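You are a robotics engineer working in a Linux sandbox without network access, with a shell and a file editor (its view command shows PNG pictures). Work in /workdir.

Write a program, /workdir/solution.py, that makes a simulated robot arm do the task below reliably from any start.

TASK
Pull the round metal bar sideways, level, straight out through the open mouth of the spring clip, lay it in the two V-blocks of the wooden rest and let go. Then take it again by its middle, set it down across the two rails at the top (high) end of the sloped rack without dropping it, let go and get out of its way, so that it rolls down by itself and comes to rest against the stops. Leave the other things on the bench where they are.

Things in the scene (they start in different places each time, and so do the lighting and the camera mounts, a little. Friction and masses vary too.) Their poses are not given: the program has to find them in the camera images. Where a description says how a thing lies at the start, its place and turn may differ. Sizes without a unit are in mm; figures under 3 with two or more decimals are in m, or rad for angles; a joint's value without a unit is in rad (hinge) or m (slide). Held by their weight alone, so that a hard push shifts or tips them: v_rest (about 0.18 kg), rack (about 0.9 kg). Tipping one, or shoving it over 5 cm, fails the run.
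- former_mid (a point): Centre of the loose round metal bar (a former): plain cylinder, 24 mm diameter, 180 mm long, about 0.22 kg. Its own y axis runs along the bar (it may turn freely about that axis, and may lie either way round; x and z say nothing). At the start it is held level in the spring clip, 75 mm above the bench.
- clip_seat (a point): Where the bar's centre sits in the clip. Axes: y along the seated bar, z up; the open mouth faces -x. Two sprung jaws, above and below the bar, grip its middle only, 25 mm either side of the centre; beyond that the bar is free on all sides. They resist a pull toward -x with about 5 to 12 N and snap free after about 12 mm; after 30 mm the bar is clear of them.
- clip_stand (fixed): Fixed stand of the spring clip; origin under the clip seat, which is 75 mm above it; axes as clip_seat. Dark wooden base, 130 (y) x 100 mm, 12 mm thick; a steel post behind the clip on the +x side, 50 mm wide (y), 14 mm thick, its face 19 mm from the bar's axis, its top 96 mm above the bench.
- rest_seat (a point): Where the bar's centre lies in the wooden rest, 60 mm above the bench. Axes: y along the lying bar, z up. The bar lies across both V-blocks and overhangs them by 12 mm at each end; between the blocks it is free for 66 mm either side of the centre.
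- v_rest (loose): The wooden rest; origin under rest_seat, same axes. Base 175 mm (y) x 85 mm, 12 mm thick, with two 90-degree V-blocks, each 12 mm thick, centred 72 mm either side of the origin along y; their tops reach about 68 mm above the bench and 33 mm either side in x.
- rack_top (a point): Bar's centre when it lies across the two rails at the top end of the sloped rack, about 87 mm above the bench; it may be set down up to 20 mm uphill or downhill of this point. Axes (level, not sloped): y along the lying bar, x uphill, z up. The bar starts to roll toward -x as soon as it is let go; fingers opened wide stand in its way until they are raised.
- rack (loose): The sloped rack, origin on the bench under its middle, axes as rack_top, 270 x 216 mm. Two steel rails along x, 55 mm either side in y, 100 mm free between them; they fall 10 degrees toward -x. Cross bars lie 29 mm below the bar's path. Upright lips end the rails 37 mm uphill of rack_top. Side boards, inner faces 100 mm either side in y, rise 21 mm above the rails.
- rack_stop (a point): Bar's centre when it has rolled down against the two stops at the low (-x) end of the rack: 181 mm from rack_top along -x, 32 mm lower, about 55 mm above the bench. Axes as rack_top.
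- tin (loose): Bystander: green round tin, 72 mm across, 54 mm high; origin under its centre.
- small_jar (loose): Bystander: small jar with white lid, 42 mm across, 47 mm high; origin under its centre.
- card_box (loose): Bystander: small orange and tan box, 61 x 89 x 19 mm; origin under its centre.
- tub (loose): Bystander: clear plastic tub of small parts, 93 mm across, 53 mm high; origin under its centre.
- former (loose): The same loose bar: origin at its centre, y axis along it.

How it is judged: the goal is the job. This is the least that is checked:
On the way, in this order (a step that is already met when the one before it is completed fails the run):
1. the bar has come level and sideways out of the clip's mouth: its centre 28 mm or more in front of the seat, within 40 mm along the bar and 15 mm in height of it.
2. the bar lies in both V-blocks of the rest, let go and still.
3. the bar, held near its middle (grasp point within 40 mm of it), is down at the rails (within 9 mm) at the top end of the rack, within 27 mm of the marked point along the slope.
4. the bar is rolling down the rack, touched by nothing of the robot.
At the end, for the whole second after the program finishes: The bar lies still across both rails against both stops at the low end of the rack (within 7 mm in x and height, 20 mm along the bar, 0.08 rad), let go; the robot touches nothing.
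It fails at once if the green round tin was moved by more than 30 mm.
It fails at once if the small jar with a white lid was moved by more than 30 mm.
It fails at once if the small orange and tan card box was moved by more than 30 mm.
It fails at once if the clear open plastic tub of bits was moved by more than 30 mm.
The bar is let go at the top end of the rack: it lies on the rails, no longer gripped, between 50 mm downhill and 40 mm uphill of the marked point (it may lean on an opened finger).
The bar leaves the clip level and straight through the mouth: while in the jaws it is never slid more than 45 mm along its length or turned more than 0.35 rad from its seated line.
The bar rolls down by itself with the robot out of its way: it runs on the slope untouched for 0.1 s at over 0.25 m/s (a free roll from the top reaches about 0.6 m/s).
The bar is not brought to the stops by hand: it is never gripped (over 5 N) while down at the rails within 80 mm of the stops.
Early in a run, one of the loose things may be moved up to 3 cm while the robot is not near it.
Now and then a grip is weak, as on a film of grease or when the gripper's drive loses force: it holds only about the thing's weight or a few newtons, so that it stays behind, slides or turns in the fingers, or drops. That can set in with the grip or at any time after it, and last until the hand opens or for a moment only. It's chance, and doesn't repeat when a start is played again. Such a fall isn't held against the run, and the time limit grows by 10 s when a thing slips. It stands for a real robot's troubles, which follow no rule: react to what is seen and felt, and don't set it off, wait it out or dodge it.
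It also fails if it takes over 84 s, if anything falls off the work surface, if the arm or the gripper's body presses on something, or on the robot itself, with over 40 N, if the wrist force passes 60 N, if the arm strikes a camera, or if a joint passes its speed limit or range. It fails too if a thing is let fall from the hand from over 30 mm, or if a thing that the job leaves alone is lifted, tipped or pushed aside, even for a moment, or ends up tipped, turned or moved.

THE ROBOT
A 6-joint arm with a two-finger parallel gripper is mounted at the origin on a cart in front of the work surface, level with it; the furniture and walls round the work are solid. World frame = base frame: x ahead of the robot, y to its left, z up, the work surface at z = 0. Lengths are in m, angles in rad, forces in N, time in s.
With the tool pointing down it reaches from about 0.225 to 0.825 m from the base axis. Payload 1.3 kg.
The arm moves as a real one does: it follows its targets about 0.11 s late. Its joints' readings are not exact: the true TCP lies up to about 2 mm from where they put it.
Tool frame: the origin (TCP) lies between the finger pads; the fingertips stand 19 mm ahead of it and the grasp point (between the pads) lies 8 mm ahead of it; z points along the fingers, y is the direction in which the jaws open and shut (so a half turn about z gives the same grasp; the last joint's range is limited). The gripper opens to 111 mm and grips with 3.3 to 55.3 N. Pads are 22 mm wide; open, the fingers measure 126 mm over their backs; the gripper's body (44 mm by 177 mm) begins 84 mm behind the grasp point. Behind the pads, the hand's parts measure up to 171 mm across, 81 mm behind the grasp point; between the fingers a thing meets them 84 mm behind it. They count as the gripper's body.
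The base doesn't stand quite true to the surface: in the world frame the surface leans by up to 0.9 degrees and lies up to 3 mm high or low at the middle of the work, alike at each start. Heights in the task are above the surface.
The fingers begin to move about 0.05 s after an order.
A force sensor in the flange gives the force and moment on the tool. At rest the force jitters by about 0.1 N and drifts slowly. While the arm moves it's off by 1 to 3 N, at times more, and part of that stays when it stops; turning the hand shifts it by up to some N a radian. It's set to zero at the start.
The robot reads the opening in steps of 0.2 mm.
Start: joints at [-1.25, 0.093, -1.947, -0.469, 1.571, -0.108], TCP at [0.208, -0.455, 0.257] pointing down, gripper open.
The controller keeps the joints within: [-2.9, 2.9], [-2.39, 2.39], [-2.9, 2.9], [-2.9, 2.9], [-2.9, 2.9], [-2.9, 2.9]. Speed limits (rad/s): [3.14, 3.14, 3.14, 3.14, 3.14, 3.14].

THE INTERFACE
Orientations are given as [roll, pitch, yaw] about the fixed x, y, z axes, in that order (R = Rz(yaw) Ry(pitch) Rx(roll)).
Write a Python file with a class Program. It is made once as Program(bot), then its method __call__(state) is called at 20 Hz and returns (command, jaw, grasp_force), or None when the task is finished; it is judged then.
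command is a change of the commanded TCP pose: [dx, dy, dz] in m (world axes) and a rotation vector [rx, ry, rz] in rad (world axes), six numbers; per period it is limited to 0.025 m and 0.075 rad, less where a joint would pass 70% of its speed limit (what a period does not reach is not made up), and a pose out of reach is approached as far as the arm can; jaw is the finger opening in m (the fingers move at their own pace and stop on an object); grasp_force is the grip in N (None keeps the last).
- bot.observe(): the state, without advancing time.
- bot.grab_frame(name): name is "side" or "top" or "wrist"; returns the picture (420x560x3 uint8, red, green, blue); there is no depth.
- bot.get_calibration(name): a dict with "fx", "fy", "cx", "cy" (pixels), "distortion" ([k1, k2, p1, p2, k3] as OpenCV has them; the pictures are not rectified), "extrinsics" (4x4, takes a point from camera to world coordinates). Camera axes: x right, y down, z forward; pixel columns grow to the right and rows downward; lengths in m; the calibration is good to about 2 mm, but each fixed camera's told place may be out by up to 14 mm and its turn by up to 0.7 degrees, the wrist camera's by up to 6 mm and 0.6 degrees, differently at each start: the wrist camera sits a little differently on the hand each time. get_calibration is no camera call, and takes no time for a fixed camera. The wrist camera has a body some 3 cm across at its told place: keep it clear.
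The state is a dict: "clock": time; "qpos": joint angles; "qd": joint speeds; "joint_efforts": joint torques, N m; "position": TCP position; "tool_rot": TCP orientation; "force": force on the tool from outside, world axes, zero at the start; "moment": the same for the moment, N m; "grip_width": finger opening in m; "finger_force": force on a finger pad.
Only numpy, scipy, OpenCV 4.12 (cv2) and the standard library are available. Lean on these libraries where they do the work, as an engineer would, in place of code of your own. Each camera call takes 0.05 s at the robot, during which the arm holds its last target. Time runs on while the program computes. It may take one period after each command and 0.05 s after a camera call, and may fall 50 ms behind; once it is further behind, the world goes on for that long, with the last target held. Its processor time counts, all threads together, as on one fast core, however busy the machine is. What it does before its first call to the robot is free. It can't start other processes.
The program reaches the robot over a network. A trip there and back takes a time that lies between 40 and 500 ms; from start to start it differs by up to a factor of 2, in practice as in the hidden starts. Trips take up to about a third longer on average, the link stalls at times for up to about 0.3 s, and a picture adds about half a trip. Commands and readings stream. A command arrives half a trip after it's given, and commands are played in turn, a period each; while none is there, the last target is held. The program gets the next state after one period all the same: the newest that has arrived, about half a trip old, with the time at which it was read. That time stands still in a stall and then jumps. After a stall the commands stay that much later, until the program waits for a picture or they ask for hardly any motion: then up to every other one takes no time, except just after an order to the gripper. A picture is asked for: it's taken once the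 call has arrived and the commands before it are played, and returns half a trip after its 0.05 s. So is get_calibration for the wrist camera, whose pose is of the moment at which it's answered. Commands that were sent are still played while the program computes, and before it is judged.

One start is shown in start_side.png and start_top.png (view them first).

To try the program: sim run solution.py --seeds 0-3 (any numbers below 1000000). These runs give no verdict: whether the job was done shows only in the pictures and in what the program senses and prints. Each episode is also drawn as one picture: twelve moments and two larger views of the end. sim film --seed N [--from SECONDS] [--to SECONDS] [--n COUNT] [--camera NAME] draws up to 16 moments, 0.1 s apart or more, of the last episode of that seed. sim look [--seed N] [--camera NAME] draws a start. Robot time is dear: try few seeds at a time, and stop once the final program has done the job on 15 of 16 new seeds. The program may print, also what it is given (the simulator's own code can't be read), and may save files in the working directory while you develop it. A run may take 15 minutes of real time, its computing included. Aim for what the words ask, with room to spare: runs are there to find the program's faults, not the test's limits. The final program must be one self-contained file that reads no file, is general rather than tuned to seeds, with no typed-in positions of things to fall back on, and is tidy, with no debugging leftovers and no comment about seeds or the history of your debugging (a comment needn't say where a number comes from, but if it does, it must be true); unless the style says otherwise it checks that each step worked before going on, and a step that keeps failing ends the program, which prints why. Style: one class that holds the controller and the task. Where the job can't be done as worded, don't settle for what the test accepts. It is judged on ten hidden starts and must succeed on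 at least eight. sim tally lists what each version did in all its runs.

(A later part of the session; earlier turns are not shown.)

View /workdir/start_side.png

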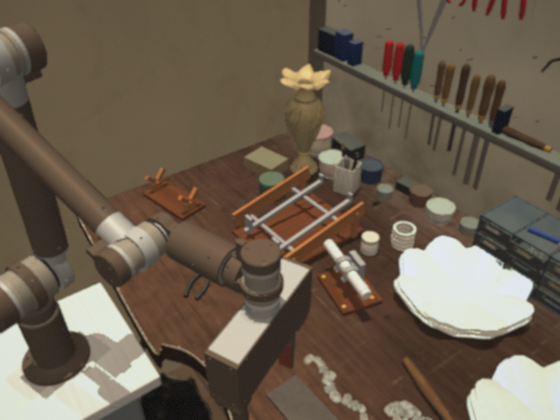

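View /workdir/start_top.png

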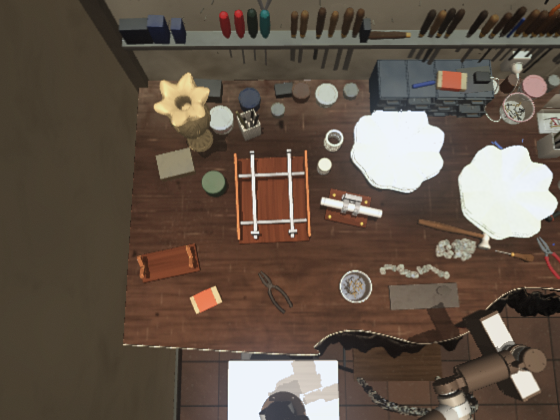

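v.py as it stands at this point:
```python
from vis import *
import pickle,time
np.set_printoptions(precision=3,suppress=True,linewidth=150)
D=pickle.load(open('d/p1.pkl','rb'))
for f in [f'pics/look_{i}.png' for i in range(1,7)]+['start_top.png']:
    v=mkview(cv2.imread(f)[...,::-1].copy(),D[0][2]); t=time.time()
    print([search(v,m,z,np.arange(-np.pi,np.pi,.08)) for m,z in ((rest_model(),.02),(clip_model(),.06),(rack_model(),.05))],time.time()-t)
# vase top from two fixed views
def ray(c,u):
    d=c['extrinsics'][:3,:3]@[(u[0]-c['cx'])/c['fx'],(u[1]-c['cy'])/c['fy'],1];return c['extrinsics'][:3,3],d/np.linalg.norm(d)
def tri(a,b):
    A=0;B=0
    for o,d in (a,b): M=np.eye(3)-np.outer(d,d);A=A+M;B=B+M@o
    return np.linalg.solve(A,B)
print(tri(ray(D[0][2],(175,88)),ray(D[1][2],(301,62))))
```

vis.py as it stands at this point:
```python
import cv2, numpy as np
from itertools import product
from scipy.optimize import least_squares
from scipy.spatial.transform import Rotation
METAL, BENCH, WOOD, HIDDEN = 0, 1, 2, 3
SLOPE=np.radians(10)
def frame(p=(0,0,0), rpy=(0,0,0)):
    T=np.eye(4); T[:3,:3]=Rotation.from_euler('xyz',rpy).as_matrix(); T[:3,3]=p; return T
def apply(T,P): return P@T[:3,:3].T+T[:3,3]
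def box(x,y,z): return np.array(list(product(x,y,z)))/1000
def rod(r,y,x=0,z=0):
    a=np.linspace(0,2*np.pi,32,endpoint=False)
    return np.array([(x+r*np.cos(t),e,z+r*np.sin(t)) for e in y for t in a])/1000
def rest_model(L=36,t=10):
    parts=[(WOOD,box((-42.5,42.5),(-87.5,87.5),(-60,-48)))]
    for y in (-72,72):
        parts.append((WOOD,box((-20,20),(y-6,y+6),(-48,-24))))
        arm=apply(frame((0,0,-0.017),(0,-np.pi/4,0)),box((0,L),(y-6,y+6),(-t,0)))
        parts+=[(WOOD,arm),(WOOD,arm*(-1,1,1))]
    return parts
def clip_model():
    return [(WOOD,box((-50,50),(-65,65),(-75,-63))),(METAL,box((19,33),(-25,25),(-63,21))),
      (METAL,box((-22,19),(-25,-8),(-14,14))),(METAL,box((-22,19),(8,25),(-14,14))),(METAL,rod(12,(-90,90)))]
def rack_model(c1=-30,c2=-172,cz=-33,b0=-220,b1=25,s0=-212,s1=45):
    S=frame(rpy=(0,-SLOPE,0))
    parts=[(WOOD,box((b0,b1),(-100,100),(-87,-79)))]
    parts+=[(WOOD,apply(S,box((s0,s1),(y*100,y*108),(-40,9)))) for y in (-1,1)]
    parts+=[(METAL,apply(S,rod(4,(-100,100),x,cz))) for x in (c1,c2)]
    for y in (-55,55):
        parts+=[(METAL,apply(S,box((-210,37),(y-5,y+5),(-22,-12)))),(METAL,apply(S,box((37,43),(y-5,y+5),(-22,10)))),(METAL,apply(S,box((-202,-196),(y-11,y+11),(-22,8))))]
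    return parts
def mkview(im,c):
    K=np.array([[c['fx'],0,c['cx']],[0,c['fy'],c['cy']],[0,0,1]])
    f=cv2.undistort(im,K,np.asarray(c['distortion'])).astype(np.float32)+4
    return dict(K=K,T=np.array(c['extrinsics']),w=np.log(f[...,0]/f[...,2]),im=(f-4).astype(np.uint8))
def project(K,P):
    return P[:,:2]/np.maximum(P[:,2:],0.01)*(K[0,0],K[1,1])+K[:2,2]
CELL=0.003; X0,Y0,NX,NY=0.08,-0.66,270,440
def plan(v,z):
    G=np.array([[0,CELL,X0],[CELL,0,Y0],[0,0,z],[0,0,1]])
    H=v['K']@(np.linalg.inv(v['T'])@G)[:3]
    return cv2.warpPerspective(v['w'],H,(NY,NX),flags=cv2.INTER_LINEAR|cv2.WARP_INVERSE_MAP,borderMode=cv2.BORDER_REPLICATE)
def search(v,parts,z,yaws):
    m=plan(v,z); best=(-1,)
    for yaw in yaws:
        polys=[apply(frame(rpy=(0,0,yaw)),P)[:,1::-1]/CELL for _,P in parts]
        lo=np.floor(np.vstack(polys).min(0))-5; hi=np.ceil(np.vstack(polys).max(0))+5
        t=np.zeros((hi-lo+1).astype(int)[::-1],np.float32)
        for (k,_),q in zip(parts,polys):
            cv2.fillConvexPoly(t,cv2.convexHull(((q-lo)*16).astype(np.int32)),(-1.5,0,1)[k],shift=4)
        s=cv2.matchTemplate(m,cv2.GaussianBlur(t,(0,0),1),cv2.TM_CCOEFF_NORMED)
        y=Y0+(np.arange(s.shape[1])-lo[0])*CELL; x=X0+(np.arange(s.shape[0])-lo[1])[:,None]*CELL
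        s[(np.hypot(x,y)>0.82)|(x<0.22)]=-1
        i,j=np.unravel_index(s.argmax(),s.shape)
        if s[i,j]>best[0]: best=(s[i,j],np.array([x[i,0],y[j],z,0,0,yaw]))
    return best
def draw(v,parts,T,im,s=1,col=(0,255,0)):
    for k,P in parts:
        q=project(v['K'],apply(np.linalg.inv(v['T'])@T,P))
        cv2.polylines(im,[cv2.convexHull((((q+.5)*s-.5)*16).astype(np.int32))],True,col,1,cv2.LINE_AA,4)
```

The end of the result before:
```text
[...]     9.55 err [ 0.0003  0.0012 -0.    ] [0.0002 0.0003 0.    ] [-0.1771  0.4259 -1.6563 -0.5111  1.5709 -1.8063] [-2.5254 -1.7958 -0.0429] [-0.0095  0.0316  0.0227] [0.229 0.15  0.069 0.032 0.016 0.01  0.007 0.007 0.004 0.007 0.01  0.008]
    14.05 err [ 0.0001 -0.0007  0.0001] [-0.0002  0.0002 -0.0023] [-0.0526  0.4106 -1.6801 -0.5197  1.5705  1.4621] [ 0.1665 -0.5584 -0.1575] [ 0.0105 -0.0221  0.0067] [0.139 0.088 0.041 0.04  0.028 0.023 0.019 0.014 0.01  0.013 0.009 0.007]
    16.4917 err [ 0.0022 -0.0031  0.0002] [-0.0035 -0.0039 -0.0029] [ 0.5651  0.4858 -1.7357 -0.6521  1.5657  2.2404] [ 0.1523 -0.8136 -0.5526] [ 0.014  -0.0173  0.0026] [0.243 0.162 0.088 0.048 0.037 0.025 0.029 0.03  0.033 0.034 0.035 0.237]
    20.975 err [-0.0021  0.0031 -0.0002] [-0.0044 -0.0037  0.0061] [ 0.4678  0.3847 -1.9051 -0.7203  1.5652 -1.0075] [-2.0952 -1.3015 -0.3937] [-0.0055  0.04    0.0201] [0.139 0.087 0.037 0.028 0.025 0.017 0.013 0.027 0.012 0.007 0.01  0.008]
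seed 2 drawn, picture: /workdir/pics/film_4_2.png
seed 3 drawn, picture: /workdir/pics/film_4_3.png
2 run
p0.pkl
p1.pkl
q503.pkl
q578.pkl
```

```bash
cd /workdir; cat >> vis.py <<'E'
from scipy.ndimage import map_coordinates
def hand_model(w):
    h=w*500
    return [(HIDDEN,box((-14,14),(s*(h-2),s*(h+12)),(-8,21))) for s in (-1,1)]+[(HIDDEN,box((-16,16),(s*(h-2),s*(h+20)),(-80,-8))) for s in (-1,1)]+[(HIDDEN,box((-40,25),(-110,110),(-100,-72)))]
def nudge(T,d):
    D=np.eye(4); D[:3,:3]=Rotation.from_rotvec(d[3:]).as_matrix(); D[:3,3]=d[:3]
    return T@D
def edges(v,cam,parts,T,reach,cover):
    """Outline points of the model, and where the picture has them."""
    K=v['K']; M=np.linalg.inv(cam)@T; h,w=v['w'].shape
    label=np.full((h,w),BENCH,np.uint8); pts=[]; nrm=[]; own=[]
    for k,P in parts:
        q=project(K,apply(M,P)); idx=cv2.convexHull(q.astype(np.float32),returnPoints=False).ravel()
        cv2.fillConvexPoly(label,np.round(q[idx]*16).astype(np.int32),k,shift=4)
        for a,b in zip(idx,np.roll(idx,-1)):
            e=q[b]-q[a]; L=np.hypot(*e)
            if L<1: continue
            n=int(min(L,900)/3)+1
            pts.append(P[a]+np.outer((np.arange(n)+.5)/n,P[b]-P[a]))
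            nrm.append(np.tile((e[1]/L,-e[0]/L),(n,1))); own.append(np.full(n,k))
    for P in cover:
        cv2.fillConvexPoly(label,cv2.convexHull(np.round(project(K,P)).astype(np.int32)),HIDDEN)
    label[:3]=label[-3:]=label[:,:3]=label[:,-3:]=HIDDEN
    pts,nrm,own=np.vstack(pts),np.vstack(nrm),np.concatenate(own)
    q=project(K,apply(M,pts))
    def along(img,t,order):
        u=q[:,None]+nrm[:,None]*np.asarray(t)[:,None]
        return map_coordinates(img,(u[...,1],u[...,0]),order=order,mode='nearest')
    l=along(label,(-3,-1.5,1.5,3),0).astype(int)
    ok=(l[:,0]==own)&(l[:,1]==own)&(l[:,2]==l[:,3])&(l[:,2]!=own)&(l[:,2]!=HIDDEN)
    pts,nrm,q,sign=pts[ok],nrm[ok],q[ok],np.sign(l[ok,2]-own[ok])
    t=np.arange(-reach-1,reach+1.1,0.5)
    prof=along(v['w'],t,1)
    g=(prof[:,4:]-prof[:,:-4])*sign[:,None]
    j=np.clip(g.argmax(1),1,g.shape[1]-2); i=np.arange(len(j))
    a,b,c=g[i,j-1],g[i,j],g[i,j+1]
    off=t[j+2]+0.25*np.clip((c-a)/np.maximum(2*b-a-c,1e-6),-1,1)
    ok=(b>0.06)&(b>=a)&(b>=c)
    return pts[ok],nrm[ok],((q*nrm).sum(1)+off)[ok],len(ok)
def fit(views,parts,T,sigma,mount,msig=None,reaches=(14,8,4,3)):
    x=np.zeros(6 if msig is None else 12); sg=np.array(sigma if msig is None else [*sigma,*msig])
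    def poses(x):
        return nudge(T,x[:6]*sg[:6]),(mount if msig is None else nudge(mount,x[6:]*sg[6:]))
    for reach in reaches:
        O,C=poses(x)
        E=[edges(v,v['tool']@C,parts,O,reach,[apply(np.linalg.inv(C),P) for _,P in hand_model(v['jaw'])]) for v in views]
        def miss(x):
            O,C=poses(x)
            return np.concatenate([(project(v['K'],apply(np.linalg.inv(v['tool']@C)@O,P))*n).sum(1)-d for v,(P,n,d,_) in zip(views,E)])
        s=reach/4
        def res(x):
            r=miss(x)
            return np.r_[0.4*np.sign(r)*s*np.sqrt(np.log1p((r/s)**2)),x]
        x=least_squares(res,x,method='lm',max_nfev=120,xtol=1e-4,ftol=1e-4).x
    r=miss(x)
    return *poses(x),(np.abs(r)<1.2).sum()/sum(e[3] for e in E),r
E
cat > v.py <<'E'
from vis import *
import pickle,time,sys
np.set_printoptions(precision=4,suppress=True,linewidth=150)
def show(T): return np.r_[T[:3,3]*1000,np.degrees(Rotation.from_matrix(T[:3,:3]).as_euler('xyz'))].round(2)
def load(f):
    P,D=pickle.load(open(f,'rb'));V=[]
    for n,im,c,st in D[1:]:
        v=mkview(im,c); v['tool']=frame(st['position'],st['tool_rot']); v['jaw']=st['grip_width'];V.append(v)
    return P,V
if __name__=='__main__':
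  for f in ('d/q578.pkl','d/q503.pkl'):
    P,V=load(f); m0=np.linalg.inv(V[0]['tool'])@V[0]['T']; print(show(m0)); ims=[]
    for i,(parts,z) in enumerate(((clip_model(),.075),(rack_model(),.087),(rest_model(),.06))):
        T=frame((*P[i][:2],z),P[i][3:]); t=time.time()
        vs=V[2*i:2*i+2]
        O,C,q,r=fit(vs,parts,T,(.03,.03,.005,.01,.01,.1),m0,(.004,)*3+(.007,)*3,(40,30,20,12,6,4,3))
        print(i,show(T),show(O),show(np.linalg.inv(m0)@C),q,r.std(),time.time()-t)
        for v in vs:
            im=cv2.resize(v['im'][...,::-1],None,fx=2,fy=2,interpolation=cv2.INTER_CUBIC)
            v['T']=v['tool']@C; draw(v,parts,O,im,2); draw(v,hand_model(v['jaw']),v['tool'],im,2,(255,0,0)); ims.append(im[:720,100:1020])
    cv2.imwrite(f[:-3]+'png',np.vstack([np.hstack(ims[i:i+2]) for i in (0,2,4)]))
E
python3 v.py
```

View /workdir/d/q578.png

```text
[  67.99    1.45 -147.01  -13.84   -0.01   90.03]
0 [ 578.   -234.     75.      0.      0.    -14.99] [ 562.46 -231.74   76.23    0.06    0.15  -14.32] [-1.81 -3.55 -0.03  0.03 -0.07 -0.  ] 0.5370370370370371 0.8041922716470764 0.09341907501220703
1 [707.    15.    87.     0.     0.    -1.24] [702.3   38.65  88.62  -0.58   0.11  -1.64] [-0.96 -5.57 -0.32 -0.22 -0.24 -0.05] 0.5138416707139388 1.0629724954754178 0.1874675750732422
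2 [512.   342.    60.     0.     0.   -14.99] [497.93 333.43  57.63   0.06  -0.18 -15.76] [-1.56 -2.71 -2.23  0.11 -0.03 -0.  ] 0.9851116625310173 0.49642575088075463 0.057892560958862305
[  67.96    1.43 -147.    -13.84   -0.01   90.03]
0 [ 503.   -282.     75.      0.      0.     -1.24] [ 496.73 -270.46   77.53   -0.2    -0.09   -2.92] [-0.    0.38  1.75  0.1  -0.06 -0.02] 0.4447334200260078 0.9896118391228204 0.10869789123535156
1 [689.   -18.    87.     0.     0.     3.35] [685.36  -7.32  89.77  -0.39   0.23   1.53] [-1.29 -0.12  1.8   0.04  0.26  0.06] 0.5407706093189965 0.9540190497272815 0.1712353229522705
2 [488.   339.    60.     0.     0.    -5.82] [468.68 350.26  59.41  -0.22  -0.29  -4.16] [-0.05  0.55 -0.25  0.02  0.06  0.02] 0.9476190476190476 0.5626828679086662 0.10644984245300293
```

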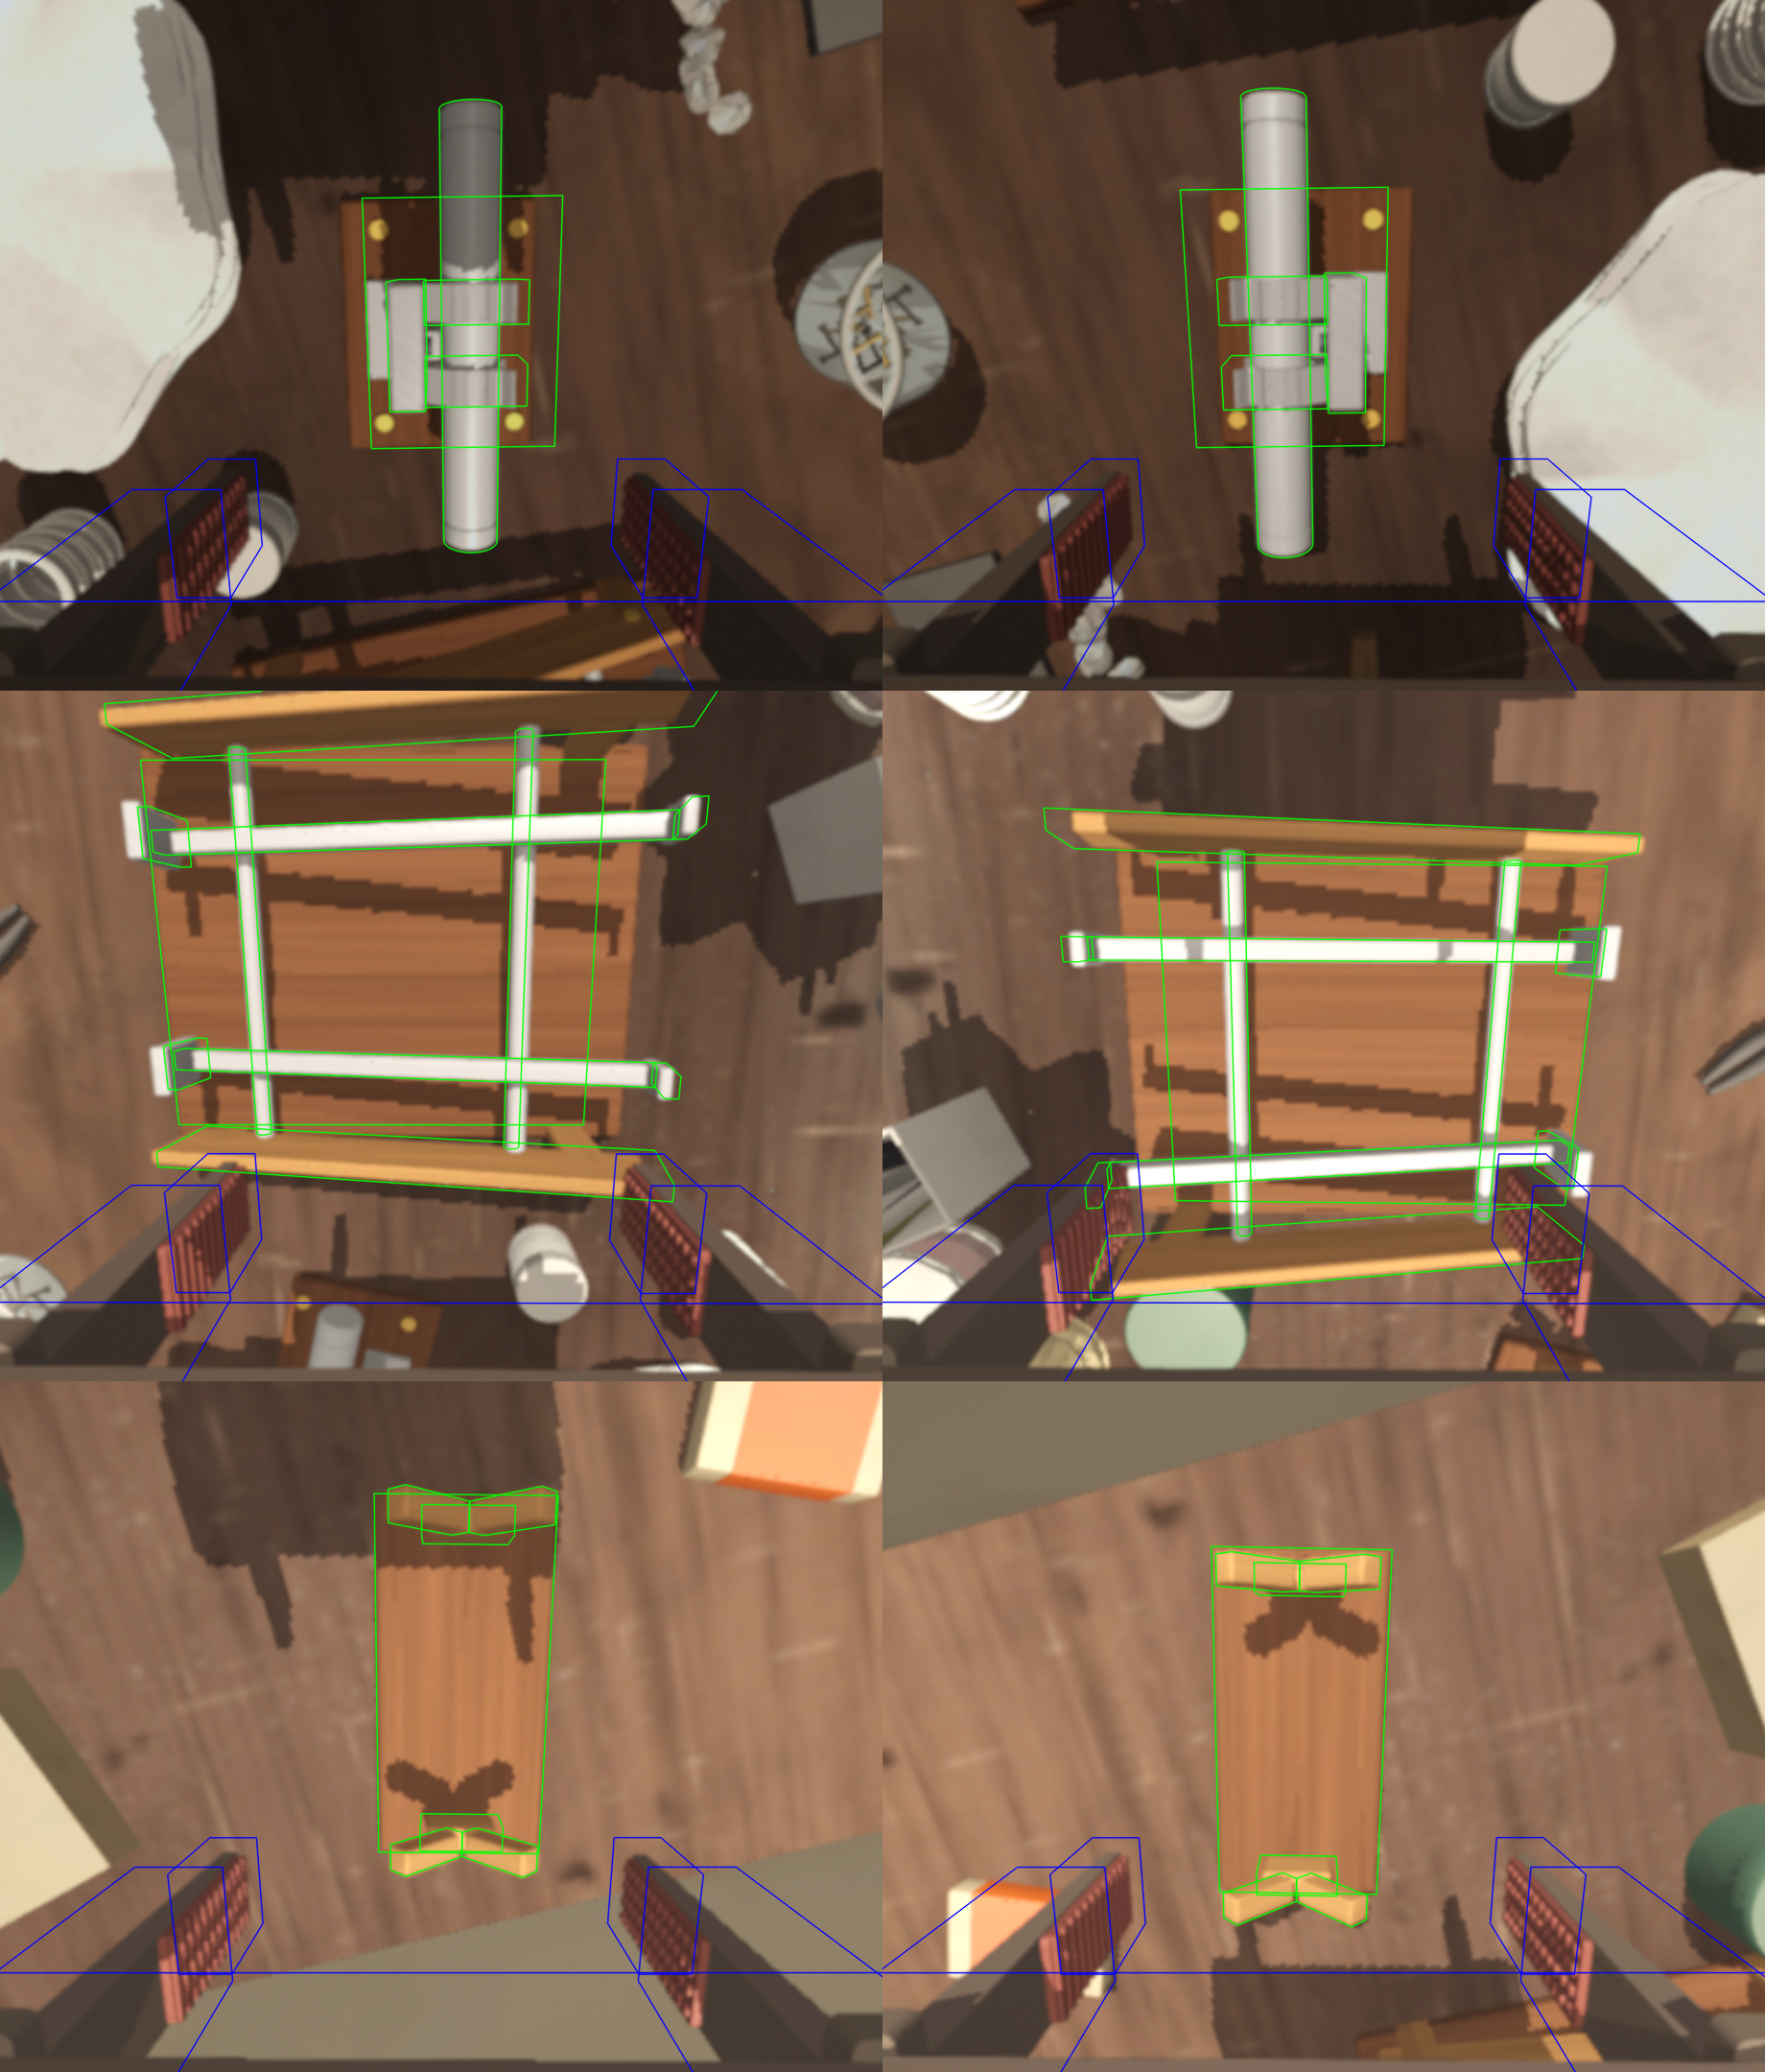

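```bash
cd /workdir; python3 - <<'E'
s=open('vis.py').read()
s=s.replace("w=np.log(f[...,0]/f[...,2]),","w=np.log(f[...,0]/f[...,2]),r=f[...,0]-4,b=f[...,2]-4,")
s=s.replace("""    off=t[j+2]+0.25*np.clip((c-a)/np.maximum(2*b-a-c,1e-6),-1,1)
    ok=(b>0.06)&(b>=a)&(b>=c)
    return pts[ok],nrm[ok],((q*nrm).sum(1)+off)[ok],len(ok)""","""    ok=(b>0.06)&(b>=a)&(b>=c)
    q=q+nrm*t[j+2,None]; nrm=nrm*sign[:,None]
    t=np.arange(-2.5,3.1,0.5)
    red,blue=along(v['r'],t,1)+1,along(v['b'],t,1)+1
    f=red-blue*(red[:,:2].sum(1)/blue[:,:2].sum(1))[:,None]
    g=np.diff(f,axis=1); g=np.maximum(g-0.35*g.max(1,keepdims=True),0)+1e-9
    off=g@(t[1:]-0.25)/g.sum(1)
    return pts[ok],nrm[ok],((q*nrm).sum(1)+off)[ok],len(ok)""")
s=s.replace("box((-40,25),(-110,110),(-100,-72))","box((-40,23),(-110,110),(-100,-76))")
a=s.index("def clip_model");b=s.index("def mkview")
s=s[:a]+'''def clip_model(b0=-37,jx=-18,f1=50,fz=-57,j0=8):
    return [(WOOD,box((b0,b0+100),(-65,65),(-75,-63))),(METAL,box((19,f1),(-25,25),(-63,fz))),(METAL,box((19,33),(-25,25),(-63,21))),
      (METAL,box((jx,19),(-25,-j0),(-14,14))),(METAL,box((jx,19),(j0,25),(-14,14))),(METAL,rod(12,(-90,90)))]
def rack_model(c1=-25,c2=-167,cz=-33,cr=4,b0=-215,b1=50,by=105,bz=-79,s0=-207,s1=42,sz=-40,st0=-204,sty=11,stz=12,l1=44,lz=8,rz=-22):
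    S=frame(rpy=(0,-SLOPE,0))
    parts=[(WOOD,box((b0,b1),(-by,by),(-87,bz)))]
    parts+=[(WOOD,apply(S,box((s0,s1),(y*100,y*108),(sz,9)))) for y in (-1,1)]
    parts+=[(METAL,apply(S,rod(cr,(-100,100),x,cz))) for x in (c1,c2)]
    for y in (-55,55):
        parts+=[(METAL,apply(S,box((-200,37),(y-5,y+5),(rz,-12)))),(METAL,apply(S,box((38,l1),(y-5,y+5),(rz,lz)))),(METAL,apply(S,box((st0,-196),(y-sty,y+sty),(rz,stz))))]
    return parts
'''+s[b:]
open('vis.py','w').write(s)
E
cat > tune.py <<'E'
from v import *
import inspect
data=[load(f) for f in ('d/q578.pkl','d/q503.pkl')]
for i,(model,z) in enumerate(((clip_model,.075),(rack_model,.087),(rest_model,.06))):
    par={k:float(p.default) for k,p in inspect.signature(model).parameters.items()}
    st=[]
    for P,V in data:
        m0=np.linalg.inv(V[0]['tool'])@V[0]['T']
        st.append([V[2*i:2*i+2],frame((*P[i][:2],z),P[i][3:]),m0,m0])
    for it in range(5):
        for s in st:
            s[1],s[3],q,r=fit(s[0],model(**par),s[1],(.03,.03,.005,.01,.01,.1),s[2],(.004,)*3+(.007,)*3,(40,30,20,12,6,4,3) if it==0 else (12,8,4,3))
            if it==4: print(show(s[1]),show(np.linalg.inv(s[2])@s[3]),q,r.std())
        def cost(par):
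            c=0;n=0
            for vs,O,_,C in st:
                for v in vs:
                    P,nr,d,N=edges(v,v['tool']@C,model(**par),O,6,[apply(np.linalg.inv(C),P) for _,P in hand_model(v['jaw'])])
                    r=(project(v['K'],apply(np.linalg.inv(v['tool']@C)@O,P))*nr).sum(1)-d
                    c+=(1/(1+(r/.8)**2)-.4).sum()-.4*(N-len(r))
            return -c
        for k in par:
            c=[par[k]+d for d in ((0,-1,1,-2,2,-4,4,-6,6) if it<2 else (0,-.5,.5,-1,1,-2,2))]
            par[k]=min(c,key=lambda x:cost({**par,k:x}))
    print(par)
E
time python3 tune.py
```

```text
[ 562.4  -231.72   74.08    0.35    0.41  -14.38] [-1.35 -3.33 -0.79  0.06 -0.18 -0.04] 0.9181446111869032 0.45606093982610846
[ 496.78 -270.07   76.25   -0.43    0.5    -2.85] [-0.96 -0.32 -0.07 -0.08  0.18  0.05] 0.7926330150068213 0.6890269133057498
{'b0': -37.0, 'jx': -18.0, 'f1': 50.0, 'fz': -53.0, 'j0': 1.5}
[698.79  38.71  87.44  -0.41  -0.06  -1.59] [-1.04 -3.94 -1.01  0.08 -0.23 -0.05] 0.8045909358446145 0.49356744943817005
[681.43  -7.53  90.61  -0.21  -0.21   1.51] [-1.16  0.53  0.17  0.1   0.23  0.06] 0.8011173184357542 0.5116378329293884
{'c1': -26.0, 'c2': -170.0, 'cz': -32.5, 'cr': 4.0, 'b0': -219.0, 'b1': 52.0, 'by': 119.0, 'bz': -81.0, 's0': -213.0, 's1': 39.0, 'sz': -41.0, 'st0': -205.0, 'sty': 11.5, 'stz': 12.0, 'l1': 45.0, 'lz': 8.0, 'rz': -23.5}
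[497.77 333.35  54.72   0.22  -0.29 -15.75] [-1.17 -3.15 -0.85  0.08 -0.1  -0.02] 0.9727722772277227 0.4560903923074814
[468.56 350.56  58.12  -0.61  -0.4   -4.13] [-0.35  0.23  0.03 -0.02  0.11  0.03] 0.9852941176470589 0.40466790272136055
{'L': 37.0, 't': 10.0}

real	0m20.687s
user	0m21.162s
sys	0m0.172s
```

```bash
cd /workdir; cat > solution.py <<'E'
"""Take the bar from the spring clip to the V-rest, then let it roll down the rack.

Things are found by their outlines in a "warmth" picture, log(red / blue), in which metal,
bench and wood lie at three levels whatever the shadows. The top camera gives rough places;
the wrist camera gives the exact ones just before each is used.

Poses are 4x4 matrices. A model is a list of (material, corners of a convex part), back to front.
"""
from itertools import product

import cv2
import numpy as np
from scipy.ndimage import map_coordinates
from scipy.optimize import least_squares
from scipy.spatial.transform import Rotation

METAL, BENCH, WOOD, HIDDEN = range(4)  # the first three in order of warmth


def frame(position=(0, 0, 0), rpy=(0, 0, 0)):
    pose = np.eye(4)
    pose[:3, :3] = Rotation.from_euler("xyz", rpy).as_matrix()
    pose[:3, 3] = position
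    return pose


def nudge(pose, step):
    """The pose after a shift and a rotation vector, both in its own axes."""
    change = frame(step[:3])
    change[:3, :3] = Rotation.from_rotvec(step[3:]).as_matrix()
    return pose @ change


def apply(pose, points):
    return points @ pose[:3, :3].T + pose[:3, 3]


def project(lens, points):
    return points[:, :2] / np.maximum(points[:, 2:], 0.01) * np.diag(lens)[:2] + lens[:2, 2]


def heading(pose):
    return np.arctan2(pose[1, 0], pose[0, 0])


def wrap(angle):
    return (angle + np.pi) % (2 * np.pi) - np.pi


def box(x, y, z):
    """Corners of a box whose extents are given in mm."""
    return np.array(list(product(x, y, z))) / 1000


def rod(radius, y, x=0, z=0):
    """Rim points of a cylinder along y, given in mm."""
    turn = np.linspace(0, 2 * np.pi, 32, endpoint=False)
    return np.array([(x + radius * np.cos(a), end, z + radius * np.sin(a)) for end in y for a in turn]) / 1000


def rest_model():
    """The wooden rest, about rest_seat."""
    parts = [(WOOD, box((-42.5, 42.5), (-87.5, 87.5), (-60, -48)))]
    for y in ((-78, -66), (66, 78)):
        arm = apply(frame((0, 0, -0.017), (0, -np.pi / 4, 0)), box((0, 37), y, (-10, 0)))
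        parts += [(WOOD, box((-20, 20), y, (-48, -24))), (WOOD, arm), (WOOD, arm * (-1, 1, 1))]
    return parts


def rack_model():
    """The sloped rack, about rack_top."""
    sloped = [(WOOD, box((-213, 39), y, (-41, 9))) for y in ((-108, -100), (100, 108))]
    sloped += [(METAL, rod(4, (-100, 100), x, -32.5)) for x in (-26, -170)]
    for y in (-55, 55):
        sloped += [(METAL, box((-200, 38), (y - 5, y + 5), (-23, -12))),
                   (METAL, box((38, 45), (y - 5, y + 5), (-23, 8))),
                   (METAL, box((-205, -196), (y - 11, y + 11), (-23, 12)))]
    slope = frame(rpy=(0, -np.radians(10), 0))
    base = (WOOD, box((-219, 51), (-108, 108), (-87, -81)))
    return [base] + [(material, apply(slope, corners)) for material, corners in sloped]


def hand_shape(opening):
    """Boxes in the tool frame that enclose what the wrist camera sees of the hand."""
    half = opening * 500
    parts = [box((-40, 23), (-110, 110), (-100, -76))]
    for side in (-1, 1):
        parts += [box((-14, 14), (side * (half - 1), side * (half + 12)), (-8, 21)),
                  box((-16, 16), (side * (half - 1), side * (half + 20)), (-80, -8))]
    return parts


BAR = [(METAL, rod(12, (-90, 90)))]
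CLIP_JAWS = box((-18, 19), (-25, 25), (-14, 14))
CLIP = [(WOOD, box((-37, 63), (-65, 65), (-75, -63))), (METAL, box((19, 50), (-25, 25), (-63, -53))),
        (METAL, box((19, 33), (-25, 25), (-63, 21))), (METAL, CLIP_JAWS)]
REST = rest_model()
RACK = rack_model()
CLIP_HEIGHT, REST_HEIGHT, RACK_HEIGHT = 0.075, 0.060, 0.087
RACK_STOP = frame((-0.181, 0, -0.032))

PERIOD = 0.05
START = frame((0.208, -0.455, 0.257), (np.pi, 0, -1.142))  # the arm's target at the start
GRASP_POINT = 0.008  # ahead of the TCP
WIDE, AJAR, FREE = 0.111, 0.052, 0.036  # openings: to look, to straddle the bar, to let it go
FIRM, LIGHT = 50.0, 4.2
CLIP_GRASP = 0.045  # from the bar's centre: clear of the clip's jaws and of the V-blocks
PULL = 0.045
TRAVEL_HEIGHT = 0.17
CELL = 0.003  # of the plan views


class Program:
    def __init__(self, bot):
        self.bot = bot
        self.state = None
        self.target = START.copy()  # the commanded TCP pose
        self.jaw, self.squeeze = WIDE, FIRM
        self.lenses = {}
        self.mount = None  # the wrist camera in the tool frame
        self.held = None  # the bar in the tool frame
        self.clip = self.rest = self.rack = None
        self.steps = self.task()

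    def __call__(self, state):
        self.state = state
        try:
            return next(self.steps, None)
        except RuntimeError as error:
            self.say(f"giving up: {error}")
            return None

    def say(self, text):
        print(f"[{self.state['clock']:5.1f} s] {text}")

    # ------------------------------------------------------------------ task

    def task(self):
        self.survey()
        bar = yield from self.measure_clip()
        yield from self.pull_from_clip(bar)
        bar = yield from self.lay_in_rest()
        yield from self.pick_up(bar)
        yield from self.roll_down_rack()

    def survey(self):
        view = self.snap("top")
        turns = np.arange(-np.pi, np.pi, 0.08)
        found = []
        for name, model, height, plane in (("clip", CLIP + BAR, CLIP_HEIGHT, 0.06),
                                           ("rest", REST, REST_HEIGHT, 0.02), ("rack", RACK, RACK_HEIGHT, 0.05)):
            score, pose = self.search(view, model, plane, turns, (0.525, 0), (0.305, 0.5))
            if score < 0.5:
                raise RuntimeError(f"the top camera doesn't show the {name}")
            pose[2, 3] = height
            found.append(pose)
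        self.clip, self.rest, self.rack = found

    def measure_clip(self):
        views = []
        first = self.hand_over(self.clip)
        for hand in (first, first @ frame(rpy=(0, 0, np.pi))):
            yield from self.move(self.viewpoint(hand, 0.17))
            yield from self.settle()
            views.append(self.snap("wrist"))
        self.clip = self.rough(views[0], CLIP + BAR, self.clip, -0.008)
        self.clip, self.mount, match = self.fit(views, CLIP + BAR, self.clip, (.02, .02, .005, .01, .01, .1),
                                                (24, 16, 10, 6, 4, 3), calibrate=True)
        bar, _, m2 = self.fit(views, BAR, self.clip, (.003, .01, .002, .005, 1e-6, .03), cover=[apply(self.clip, CLIP_JAWS)])
        self.say(f"clip {match:.2f} {m2:.2f} {self.clip[:3,3]} {(np.linalg.inv(self.clip)@bar)[:3,3]}")
        return bar

    def pull_from_clip(self, bar):
        hand = self.hand_over(bar) @ frame((CLIP_GRASP, 0, 0))
        yield from self.grasp(hand, bar)
        yield from self.move(frame(-PULL * self.clip[:3, 0]) @ self.target, speed=0.05)
        yield from self.settle()
        self.look_in_hand(self.snap("wrist"))

    def lay_in_rest(self):
        yield from self.rise()
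        yield from self.move(self.viewpoint(self.hand_over(self.rest), TRAVEL_HEIGHT, 0.07), speed=0.3)
        yield from self.settle()
        view = self.snap("wrist")
        self.look_in_hand(view)
        self.rest = self.locate(view, REST, self.rough(view, REST, self.rest, -0.04))
        yield from self.set_down(self.rest)
        yield from self.release(AJAR)
        self.jaw = 0.08
        yield from self.move(frame((0, 0, 0.05)) @ self.target)
        yield from self.move(self.viewpoint(self.hand_over(self.rest), 0.15))
        yield from self.settle()
        view = self.snap("wrist")
        bar, _, match = self.fit([view], BAR, self.rest, (.005, .01, .003, .01, 1e-6, .05))
        self.say(f"bar in rest {match:.2f} {(np.linalg.inv(self.rest)@bar)[:3,3]}")
        return bar

    def pick_up(self, bar):
        yield from self.grasp(self.hand_over(bar), bar)

    def roll_down_rack(self):
        yield from self.rise()
        lookout = self.viewpoint(self.hand_over(self.rack @ frame((-0.06, 0, 0))), 0.2, 0.05)
        yield from self.move(lookout, speed=0.3)
        yield from self.settle()
        view = self.snap("wrist")
        self.look_in_hand(view)
        self.rack = self.locate(view, RACK, self.rough(view, RACK, self.rack, -0.03))
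        yield from self.set_down(self.rack)
        yield from self.release(FREE)
        yield from self.move(frame((0, 0, 0.07)) @ self.target, speed=0.25)
        self.jaw = WIDE
        yield from self.move(self.viewpoint(self.hand_over(self.rack @ RACK_STOP), 0.19), speed=0.2)
        yield from self.wait(1.0)
        view = self.snap("wrist")
        bar, _, match = self.fit([view], BAR, self.rack @ RACK_STOP, (.01, .01, .003, .01, 1e-6, .05))
        self.say(f"bar at stops {match:.2f} {(np.linalg.inv(self.rack @ RACK_STOP)@bar)[:3,3]}")

    # -------------------------------------------------------------- handling

    def grasp(self, hand, bar):
        self.jaw = AJAR
        yield from self.move(frame((0, 0, 0.04)) @ hand)
        yield from self.move(hand, speed=0.08)
        yield from self.settle()
        self.jaw, self.squeeze = 0.0, 10.0
        yield from self.wait(0.6)
        self.squeeze = FIRM
        yield from self.wait(0.3)
        self.held = np.linalg.inv(self.tool()) @ bar
        self.say(f"grasp {self.state['grip_width']} {self.state['finger_force']} {self.state['force']} {self.held[:3,3]}")
        self.held[1, 3] = 0
        self.look_in_hand(self.snap("wrist"))

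    def look_in_hand(self, view):
        bar, _, match = self.fit([view], BAR, view["tool"] @ self.held, (.002, .02, .005, .2, 1e-6, .02), (20, 12, 6, 4, 3))
        d = np.linalg.inv(view["tool"] @ self.held) @ bar
        self.say(f"in hand {match:.2f} {d[:3,3]*1000} {np.degrees(Rotation.from_matrix(d[:3,:3]).as_rotvec())}")

    def set_down(self, seat):
        hand = self.hand_over(seat)
        hand = hand @ frame((0, 0, GRASP_POINT) - self.held[:3, 3])
        yield from self.move(frame((0, 0, 0.045)) @ hand, speed=0.2)
        yield from self.move(frame((0, 0, 0.007)) @ hand, speed=0.08)
        yield from self.settle()
        tare = self.state["force"][2]
        while self.target[2, 3] > hand[2, 3] - 0.007 and self.state["force"][2] - tare < 3:
            yield self.command(frame((0, 0, -0.0004)) @ self.target)
        self.say(f"down {self.state['position']-hand[:3,3]} {self.state['force']}")
        yield from self.settle()

    def release(self, opening):
        self.jaw = opening
        self.held = None
        yield from self.wait(0.6)

    def rise(self):
        yield from self.move(frame((0, 0, max(TRAVEL_HEIGHT - self.target[2, 3], 0))) @ self.target, speed=0.2)

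    # ---------------------------------------------------------------- motion

    def tool(self):
        return frame(self.state["position"], self.state["tool_rot"])

    @staticmethod
    def wrist_angle(pose):
        """Roughly the last joint's angle for a hand that points down."""
        return wrap(np.arctan2(pose[1, 3], pose[0, 3]) - 0.11 - heading(pose))

    def hand_over(self, bar):
        """The hand pose that grips a bar's middle from above, with the least turn of the wrist."""
        hands = [bar @ frame((0, 0, GRASP_POINT), (np.pi, 0, turn)) for turn in (-np.pi / 2, np.pi / 2)]
        hands = [hand for hand in hands if abs(self.wrist_angle(hand)) < 2.8]
        return min(hands, key=lambda hand: abs(self.wrist_angle(hand) - self.wrist_angle(self.target)))

    @staticmethod
    def viewpoint(hand, height, back=0.04):
        """An upright hand pose from which the wrist camera sees what lies under `hand`."""
        return frame((*hand[:2, 3], height), (np.pi, 0, heading(hand))) @ frame((-back, 0, 0))

    def command(self, pose):
        turn = Rotation.from_matrix(pose[:3, :3] @ self.target[:3, :3].T).as_rotvec()
        step = np.r_[pose[:3, 3] - self.target[:3, 3], turn]
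        self.target = pose
        return step, self.jaw, self.squeeze

    def wait(self, seconds):
        for _ in range(round(seconds / PERIOD)):
            yield self.command(self.target)

    def move(self, goal, speed=0.4):
        """A smooth straight move, turning the way round that the last joint allows."""
        start = self.target
        shift = goal[:3, 3] - start[:3, 3]
        swing = np.arctan2(goal[1, 3], goal[0, 3]) - np.arctan2(start[1, 3], start[0, 3])
        twist = self.wrist_angle(goal) - self.wrist_angle(start)
        yaw = swing - twist
        tilt = Rotation.from_matrix((frame(rpy=(0, 0, yaw)) @ start)[:3, :3].T @ goal[:3, :3]).as_rotvec()
        seconds = np.pi / 2 * max(np.linalg.norm(shift) / speed, max(abs(yaw), abs(twist)) / 1.4,
                                  np.linalg.norm(tilt) / 0.6, 0.4 * np.sqrt(np.linalg.norm(shift) / 0.1))
        count = int(seconds / PERIOD) + 1
        for share in (1 - np.cos(np.pi * np.arange(1, count + 1) / count)) / 2:
            pose = nudge(frame(rpy=(0, 0, yaw * share)) @ start, np.r_[0, 0, 0, tilt * share])
            pose[:3, 3] = start[:3, 3] + shift * share
            yield self.command(pose)

    def settle(self):
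        yield from self.wait(0.7)

    # ---------------------------------------------------------------- vision

    def snap(self, name):
        picture = self.bot.grab_frame(name)
        told = self.bot.get_calibration(name)
        self.state = self.bot.observe()
        lens = np.array([[told["fx"], 0, told["cx"]], [0, told["fy"], told["cy"]], [0, 0, 1]])
        picture = cv2.undistort(picture, lens, np.asarray(told["distortion"])).astype(np.float32)
        red, blue = picture[..., 0], picture[..., 2]
        view = {"lens": lens, "red": red, "blue": blue, "warmth": np.log((red + 4) / (blue + 4)),
                "camera": np.asarray(told["extrinsics"]), "tool": self.tool(), "cover": []}
        if name == "wrist":
            if self.mount is None:
                self.mount = np.linalg.inv(view["tool"]) @ view["camera"]
            view["camera"] = view["tool"] @ self.mount
            view["cover"] = [apply(view["tool"], part) for part in hand_shape(self.state["grip_width"])]
        return view

    def carried(self, view):
        """What the bar in the hand hides."""
        return [] if self.held is None else [apply(view["tool"] @ self.held, rod(14, (-94, 94)))]

    def rough(self, view, model, guess, level):
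        turns = heading(guess) + np.arange(-0.3, 0.31, 0.03)
        _, pose = self.search(view, model, guess[2, 3] + level, turns, guess[:2, 3], (0.07, 0.07))
        pose[2, 3] = guess[2, 3]
        return pose

    def locate(self, view, model, guess):
        pose, _, match = self.fit([view], model, guess, (.02, .02, .005, .007, .007, .1), (16, 10, 6, 4, 3), cover=self.carried(view))
        self.say(f"locate {match:.2f} {pose[:3,3]} {(pose-guess)[:3,3]} {np.degrees(Rotation.from_matrix(pose[:3,:3]).as_euler('xyz'))}")
        return pose

    def search(self, view, model, plane, turns, centre, span):
        """Match a model's plan against the view laid flat at height `plane`: (score, pose)."""
        margin = max(np.hypot(*corners[:, :2].T).max() for _, corners in model) + 6 * CELL
        corner = np.asarray(centre) - span - margin
        rows, columns = (2 * (np.asarray(span) + margin) / CELL).astype(int)
        to_camera = np.linalg.inv(view["camera"])
        warmth = view["warmth"].copy()
        bench = float(np.median(warmth))
        for part in view["cover"] + (self.carried(view) if view["cover"] else []):
            outline = project(view["lens"], apply(to_camera, part)).astype(np.int32)
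            cv2.fillConvexPoly(warmth, cv2.convexHull(outline), bench)
        grid = np.array([[0, CELL, corner[0]], [CELL, 0, corner[1]], [0, 0, plane], [0, 0, 1]])
        plan = cv2.warpPerspective(warmth, view["lens"] @ (to_camera @ grid)[:3], (columns, rows),
                                   flags=cv2.INTER_LINEAR | cv2.WARP_INVERSE_MAP, borderValue=bench)
        best = -1, None
        for turn in turns:
            outlines = [apply(frame(rpy=(0, 0, turn)), corners)[:, 1::-1] / CELL for _, corners in model]
            low = np.floor(np.vstack(outlines).min(0)) - 5
            template = np.zeros((np.vstack(outlines).max(0) - low + 6).astype(int)[::-1], np.float32)
            for (material, _), outline in zip(model, outlines):
                hull = cv2.convexHull(((outline - low) * 16).astype(np.int32))
                cv2.fillConvexPoly(template, hull, 1.0 if material == WOOD else -1.5, shift=4)
            scores = cv2.matchTemplate(plan, cv2.GaussianBlur(template, (0, 0), 1), cv2.TM_CCOEFF_NORMED)
            x = corner[0] + (np.arange(scores.shape[0]) - low[1]) * CELL
            y = corner[1] + (np.arange(scores.shape[1]) - low[0]) * CELL
            scores[abs(x - centre[0]) > span[0]] = scores[:, abs(y - centre[1]) > span[1]] = -1
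            row, column = np.unravel_index(scores.argmax(), scores.shape)
            if scores[row, column] > best[0]:
                best = scores[row, column], frame((x[row], y[column], plane), (0, 0, turn))
        return best

    @staticmethod
    def edges(view, camera, model, pose, reach, cover):
        """Pair points of the model's visible outline with edges up to `reach` pixels away.

        Returns the points, their normals in the picture, how far along those the edges lie,
        and the number of points tried.
        """
        lens, to_camera = view["lens"], np.linalg.inv(camera)
        drawing = np.full(view["warmth"].shape, BENCH, np.uint8)
        points, normals, inner = [], [], []
        for material, corners in model:
            pixels = project(lens, apply(to_camera @ pose, corners))
            hull = cv2.convexHull(pixels.astype(np.float32), returnPoints=False).ravel()
            cv2.fillConvexPoly(drawing, np.round(pixels[hull] * 16).astype(np.int32), material, shift=4)
            for a, b in zip(hull, np.roll(hull, -1)):
                dx, dy = pixels[b] - pixels[a]
                length = max(np.hypot(dx, dy), 1e-6)
                count = int(min(length, 900) / 3 + 0.7)
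                points += list(corners[a] + np.outer((np.arange(count) + 0.5) / max(count, 1), corners[b] - corners[a]))
                normals += [(dy / length, -dx / length)] * count
                inner += [material] * count
        for part in view["cover"] + list(cover):
            outline = np.round(project(lens, apply(to_camera, part))).astype(np.int32)
            cv2.fillConvexPoly(drawing, cv2.convexHull(outline), HIDDEN)
        drawing[:4] = drawing[-4:] = drawing[:, :4] = drawing[:, -4:] = HIDDEN
        points, normals, inner = np.array(points), np.array(normals), np.array(inner)
        pixels = project(lens, apply(to_camera @ pose, points))

        def profile(image, offsets, order=1):
            at = pixels[:, None] + normals[:, None] * offsets[:, None]
            return map_coordinates(image, (at[..., 1], at[..., 0]), order=order, mode="nearest")

        sides = profile(drawing, np.array([-3, -1.5, 1.5, 3]), 0).astype(int)
        outer = sides[:, 3]
        seen = (sides[:, 0] == inner) & (sides[:, 1] == inner) & (sides[:, 2] == outer)
        seen &= (outer != inner) & (outer != HIDDEN)
        normals = normals * np.sign(outer - inner)[:, None]  # toward the warmer side
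        points, normals, pixels = points[seen], normals[seen], pixels[seen]

        offsets = np.arange(-reach - 1, reach + 1.1, 0.5)
        warmth = profile(view["warmth"], offsets)
        rise = warmth[:, 4:] - warmth[:, :-4]
        found = rise.max(1) > 0.06
        pixels = pixels + normals * offsets[rise.argmax(1) + 2, None]

        # Blur shifts an edge in the ratio, but not in a difference that is zero on its cooler side.
        offsets = np.arange(-2.5, 3.1, 0.5)
        red, blue = profile(view["red"], offsets) + 1, profile(view["blue"], offsets) + 1
        rise = np.diff(red - blue * (red[:, :2].sum(1) / blue[:, :2].sum(1))[:, None])
        weights = np.maximum(rise - 0.35 * rise.max(1, keepdims=True), 0) + 1e-9
        places = (pixels * normals).sum(1) + weights @ (offsets[1:] - 0.25) / weights.sum(1)
        return points[found], normals[found], places[found], len(found)

    def fit(self, views, model, guess, spread, reaches=(14, 8, 4, 3), cover=(), calibrate=False):
        """Fit a model to wrist views: (pose, camera mount, share of the outline that was found).

        `spread` is the doubt in the guess along and about its axes. With `calibrate` the
        camera's mount is fitted too, which takes views from opposite turns of the hand.
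        """
        def unpack(x):
            mount = nudge(self.mount, x[6:] * np.repeat((0.004, 0.007), 3)) if calibrate else self.mount
            return nudge(guess, x[:6] * spread), mount

        def misses(x):
            pose, mount = unpack(x)
            return np.concatenate([
                (project(view["lens"], apply(np.linalg.inv(view["tool"] @ mount) @ pose, points)) * normals).sum(1)
                - places for view, (points, normals, places, _) in zip(views, pairs)])

        def cost(x):
            miss, scale = misses(x), reach / 4
            return np.r_[0.4 * np.sign(miss) * scale * np.sqrt(np.log1p((miss / scale) ** 2)), x]

        x = np.zeros(12 if calibrate else 6)
        for reach in reaches:
            pose, mount = unpack(x)
            pairs = [self.edges(view, view["tool"] @ mount, model, pose, reach, cover) for view in views]
            x = least_squares(cost, x, method="lm", max_nfev=150, xtol=1e-4, ftol=1e-4).x
        tried = max(sum(pair[3] for pair in pairs), 30)
        return (*unpack(x), np.count_nonzero(abs(misses(x)) < 1.3) / tried)
E
cat > tail.py <<'E'

import pickle, time, os
np.set_printoptions(precision=4,suppress=True,linewidth=170)
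Base=Program
class Spy:
    def __init__(s,bot): s.bot=bot; s.frames=[]
    def observe(s): return s.bot.observe()
    def grab_frame(s,n):
        s.im=s.bot.grab_frame(n); return s.im
    def get_calibration(s,n):
        c=s.bot.get_calibration(n)
        if getattr(s,'im',None) is not None: s.frames.append((n,s.im,c,s.bot.observe())); s.im=None
        return c
class Program(Base):
    def __init__(s,bot):
        super().__init__(Spy(bot)); s.log=[]; s.name=None
    def save(s):
        pickle.dump((s.log,s.bot.frames),open(s.name,'wb'))
    def __call__(s,st):
        try: out=super().__call__(st)
        except Exception:
            s.save(); raise
        if s.name is None:
            s.name='d/r%d_%d.pkl'%(s.clip[0,3]*1000,abs(s.rest[1,3])*1000); print(s.name)
        s.log.append((st,s.target.copy(),s.jaw,s.squeeze))
        if out is None or len(s.log)%200==0: s.save()
        return out
E
cat solution.py tail.py > dev.py; sim run dev.py --seeds 0-1
```

```text
seed 0: ran (42.14 s, 0.94 s of it while the program computed)
  peaks (forces smoothed over 0.04 s; joint_speed as a share of its limit): {'wrist_N': 6.67, 'joint_speed': 0.46}
  printed:
    d/r516_302.pkl
    [  8.1 s] clip 0.81 0.80 [ 0.509  -0.3026  0.0749] [-0.      0.0025  0.0027]
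    [ 11.3 s] grasp 0.02323 50.00056701548601 [ -7.0086 -11.3644   0.2597] [-0.0454  0.      0.0087]
    [ 11.6 s] in hand 1.00 [ 0.1717  0.2676 -0.4601] [ 3.2618 -0.     -0.0313]
    [ 14.0 s] in hand 1.00 [ 0.0864  0.305  -0.4587] [ 3.3681  0.     -0.0684]
    [ 18.2 s] in hand 1.00 [ 0.1748  0.4165 -0.2516] [ 3.6609 -0.     -0.0626]
    [ 18.2 s] locate 0.96 [0.5095 0.3168 0.0563] [ 0.002  -0.0047 -0.0037] [-0.023  -0.0009  8.0553]
    [ 21.7 s] down [0.0006 0.0005 0.0031] [ -5.7736 -13.8198   2.1353]
    [ 25.1 s] bar in rest 1.00 [0.0014 0.0009 0.0037]
    [ 28.0 s] grasp 0.02323 49.998156413203105 [ -4.1368 -13.1852  -0.287 ] [ 0.0003 -0.0003  0.0087]
    [ 28.4 s] in hand 0.96 [ 0.3906 -0.1025  3.5822] [-0.1838 -0.     -0.0306]
    [ 32.0 s] in hand 0.83 [0.4255 2.0411 1.5725] [2.1939 0.     0.0086]
    [ 32.0 s] locate 0.27 [0.4997 0.028  0.0997] [0.0041 0.0003 0.0127] [  -0.1164    0.2762 -173.4979]
    [ 36.1 s] down [-0.0001  0.0003 -0.0054] [ -4.7918 -13.1589  -1.37  ]
    [ 40.8 s] bar at stops 0.07 [ 0.0026  0.0043 -0.0012]
seed 1: ran (41.58 s, 0.62 s of it while the program computed)
  peaks (forces smoothed over 0.04 s; joint_speed as a share of its limit): {'wrist_N': 6.88, 'joint_speed': 0.44}
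  printed:
    d/r588_288.pkl
    [  9.3 s] clip 0.92 0.98 [0.5974 0.1865 0.0728] [-0.0002 -0.002   0.0031]
    [ 12.5 s] grasp 0.02323 49.99427319620736 [-1.0344 -0.7581  0.3961] [-0.045   0.0001  0.0086]
    [ 12.7 s] in hand 1.00 [ 0.0599 -0.464  -0.4526] [-3.1639  0.     -0.0167]
    [ 15.0 s] in hand 1.00 [ 0.012  -0.4124 -0.6866] [-3.1106  0.      0.0047]
    [ 18.6 s] in hand 1.00 [ 0.0693 -0.3271 -0.4455] [-3.1327  0.     -0.0305]
    [ 18.6 s] locate 0.99 [ 0.4833 -0.3226  0.058 ] [-0.0002 -0.002  -0.002 ] [   0.0497   -0.0049 -172.1987]
    [ 21.9 s] down [0.0005 0.     0.005 ] [-2.2799  0.242   1.5452]
    [ 25.1 s] bar in rest 0.90 [-0.0013  0.0002  0.0048]
    [ 28.0 s] grasp 0.02323 49.99715869431384 [-1.4057 -0.2181  0.7474] [ 0.0001 -0.0002  0.0086]
    [ 28.2 s] in hand 0.97 [-0.0292  0.8659  3.5886] [-0.6793 -0.      0.0149]
    [ 31.8 s] in hand 0.92 [-0.1645  0.8632  3.0635] [-0.3739 -0.     -0.0679]
    [ 31.8 s] locate 0.71 [ 0.6947 -0.0886  0.0916] [-0.0049 -0.0022  0.0046] [-0.0563 -0.0801 -6.7185]
    [ 35.7 s] down [ 0.0009  0.0002 -0.001 ] [-3.7313 -0.6581  2.0159]
    [ 40.2 s] bar at stops 0.82 [-0.0016 -0.0012 -0.0015]
seed 0 drawn, picture: /workdir/pics/film_6_0.png
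seed 1 drawn, picture: /workdir/pics/film_6_1.png
2 run
```

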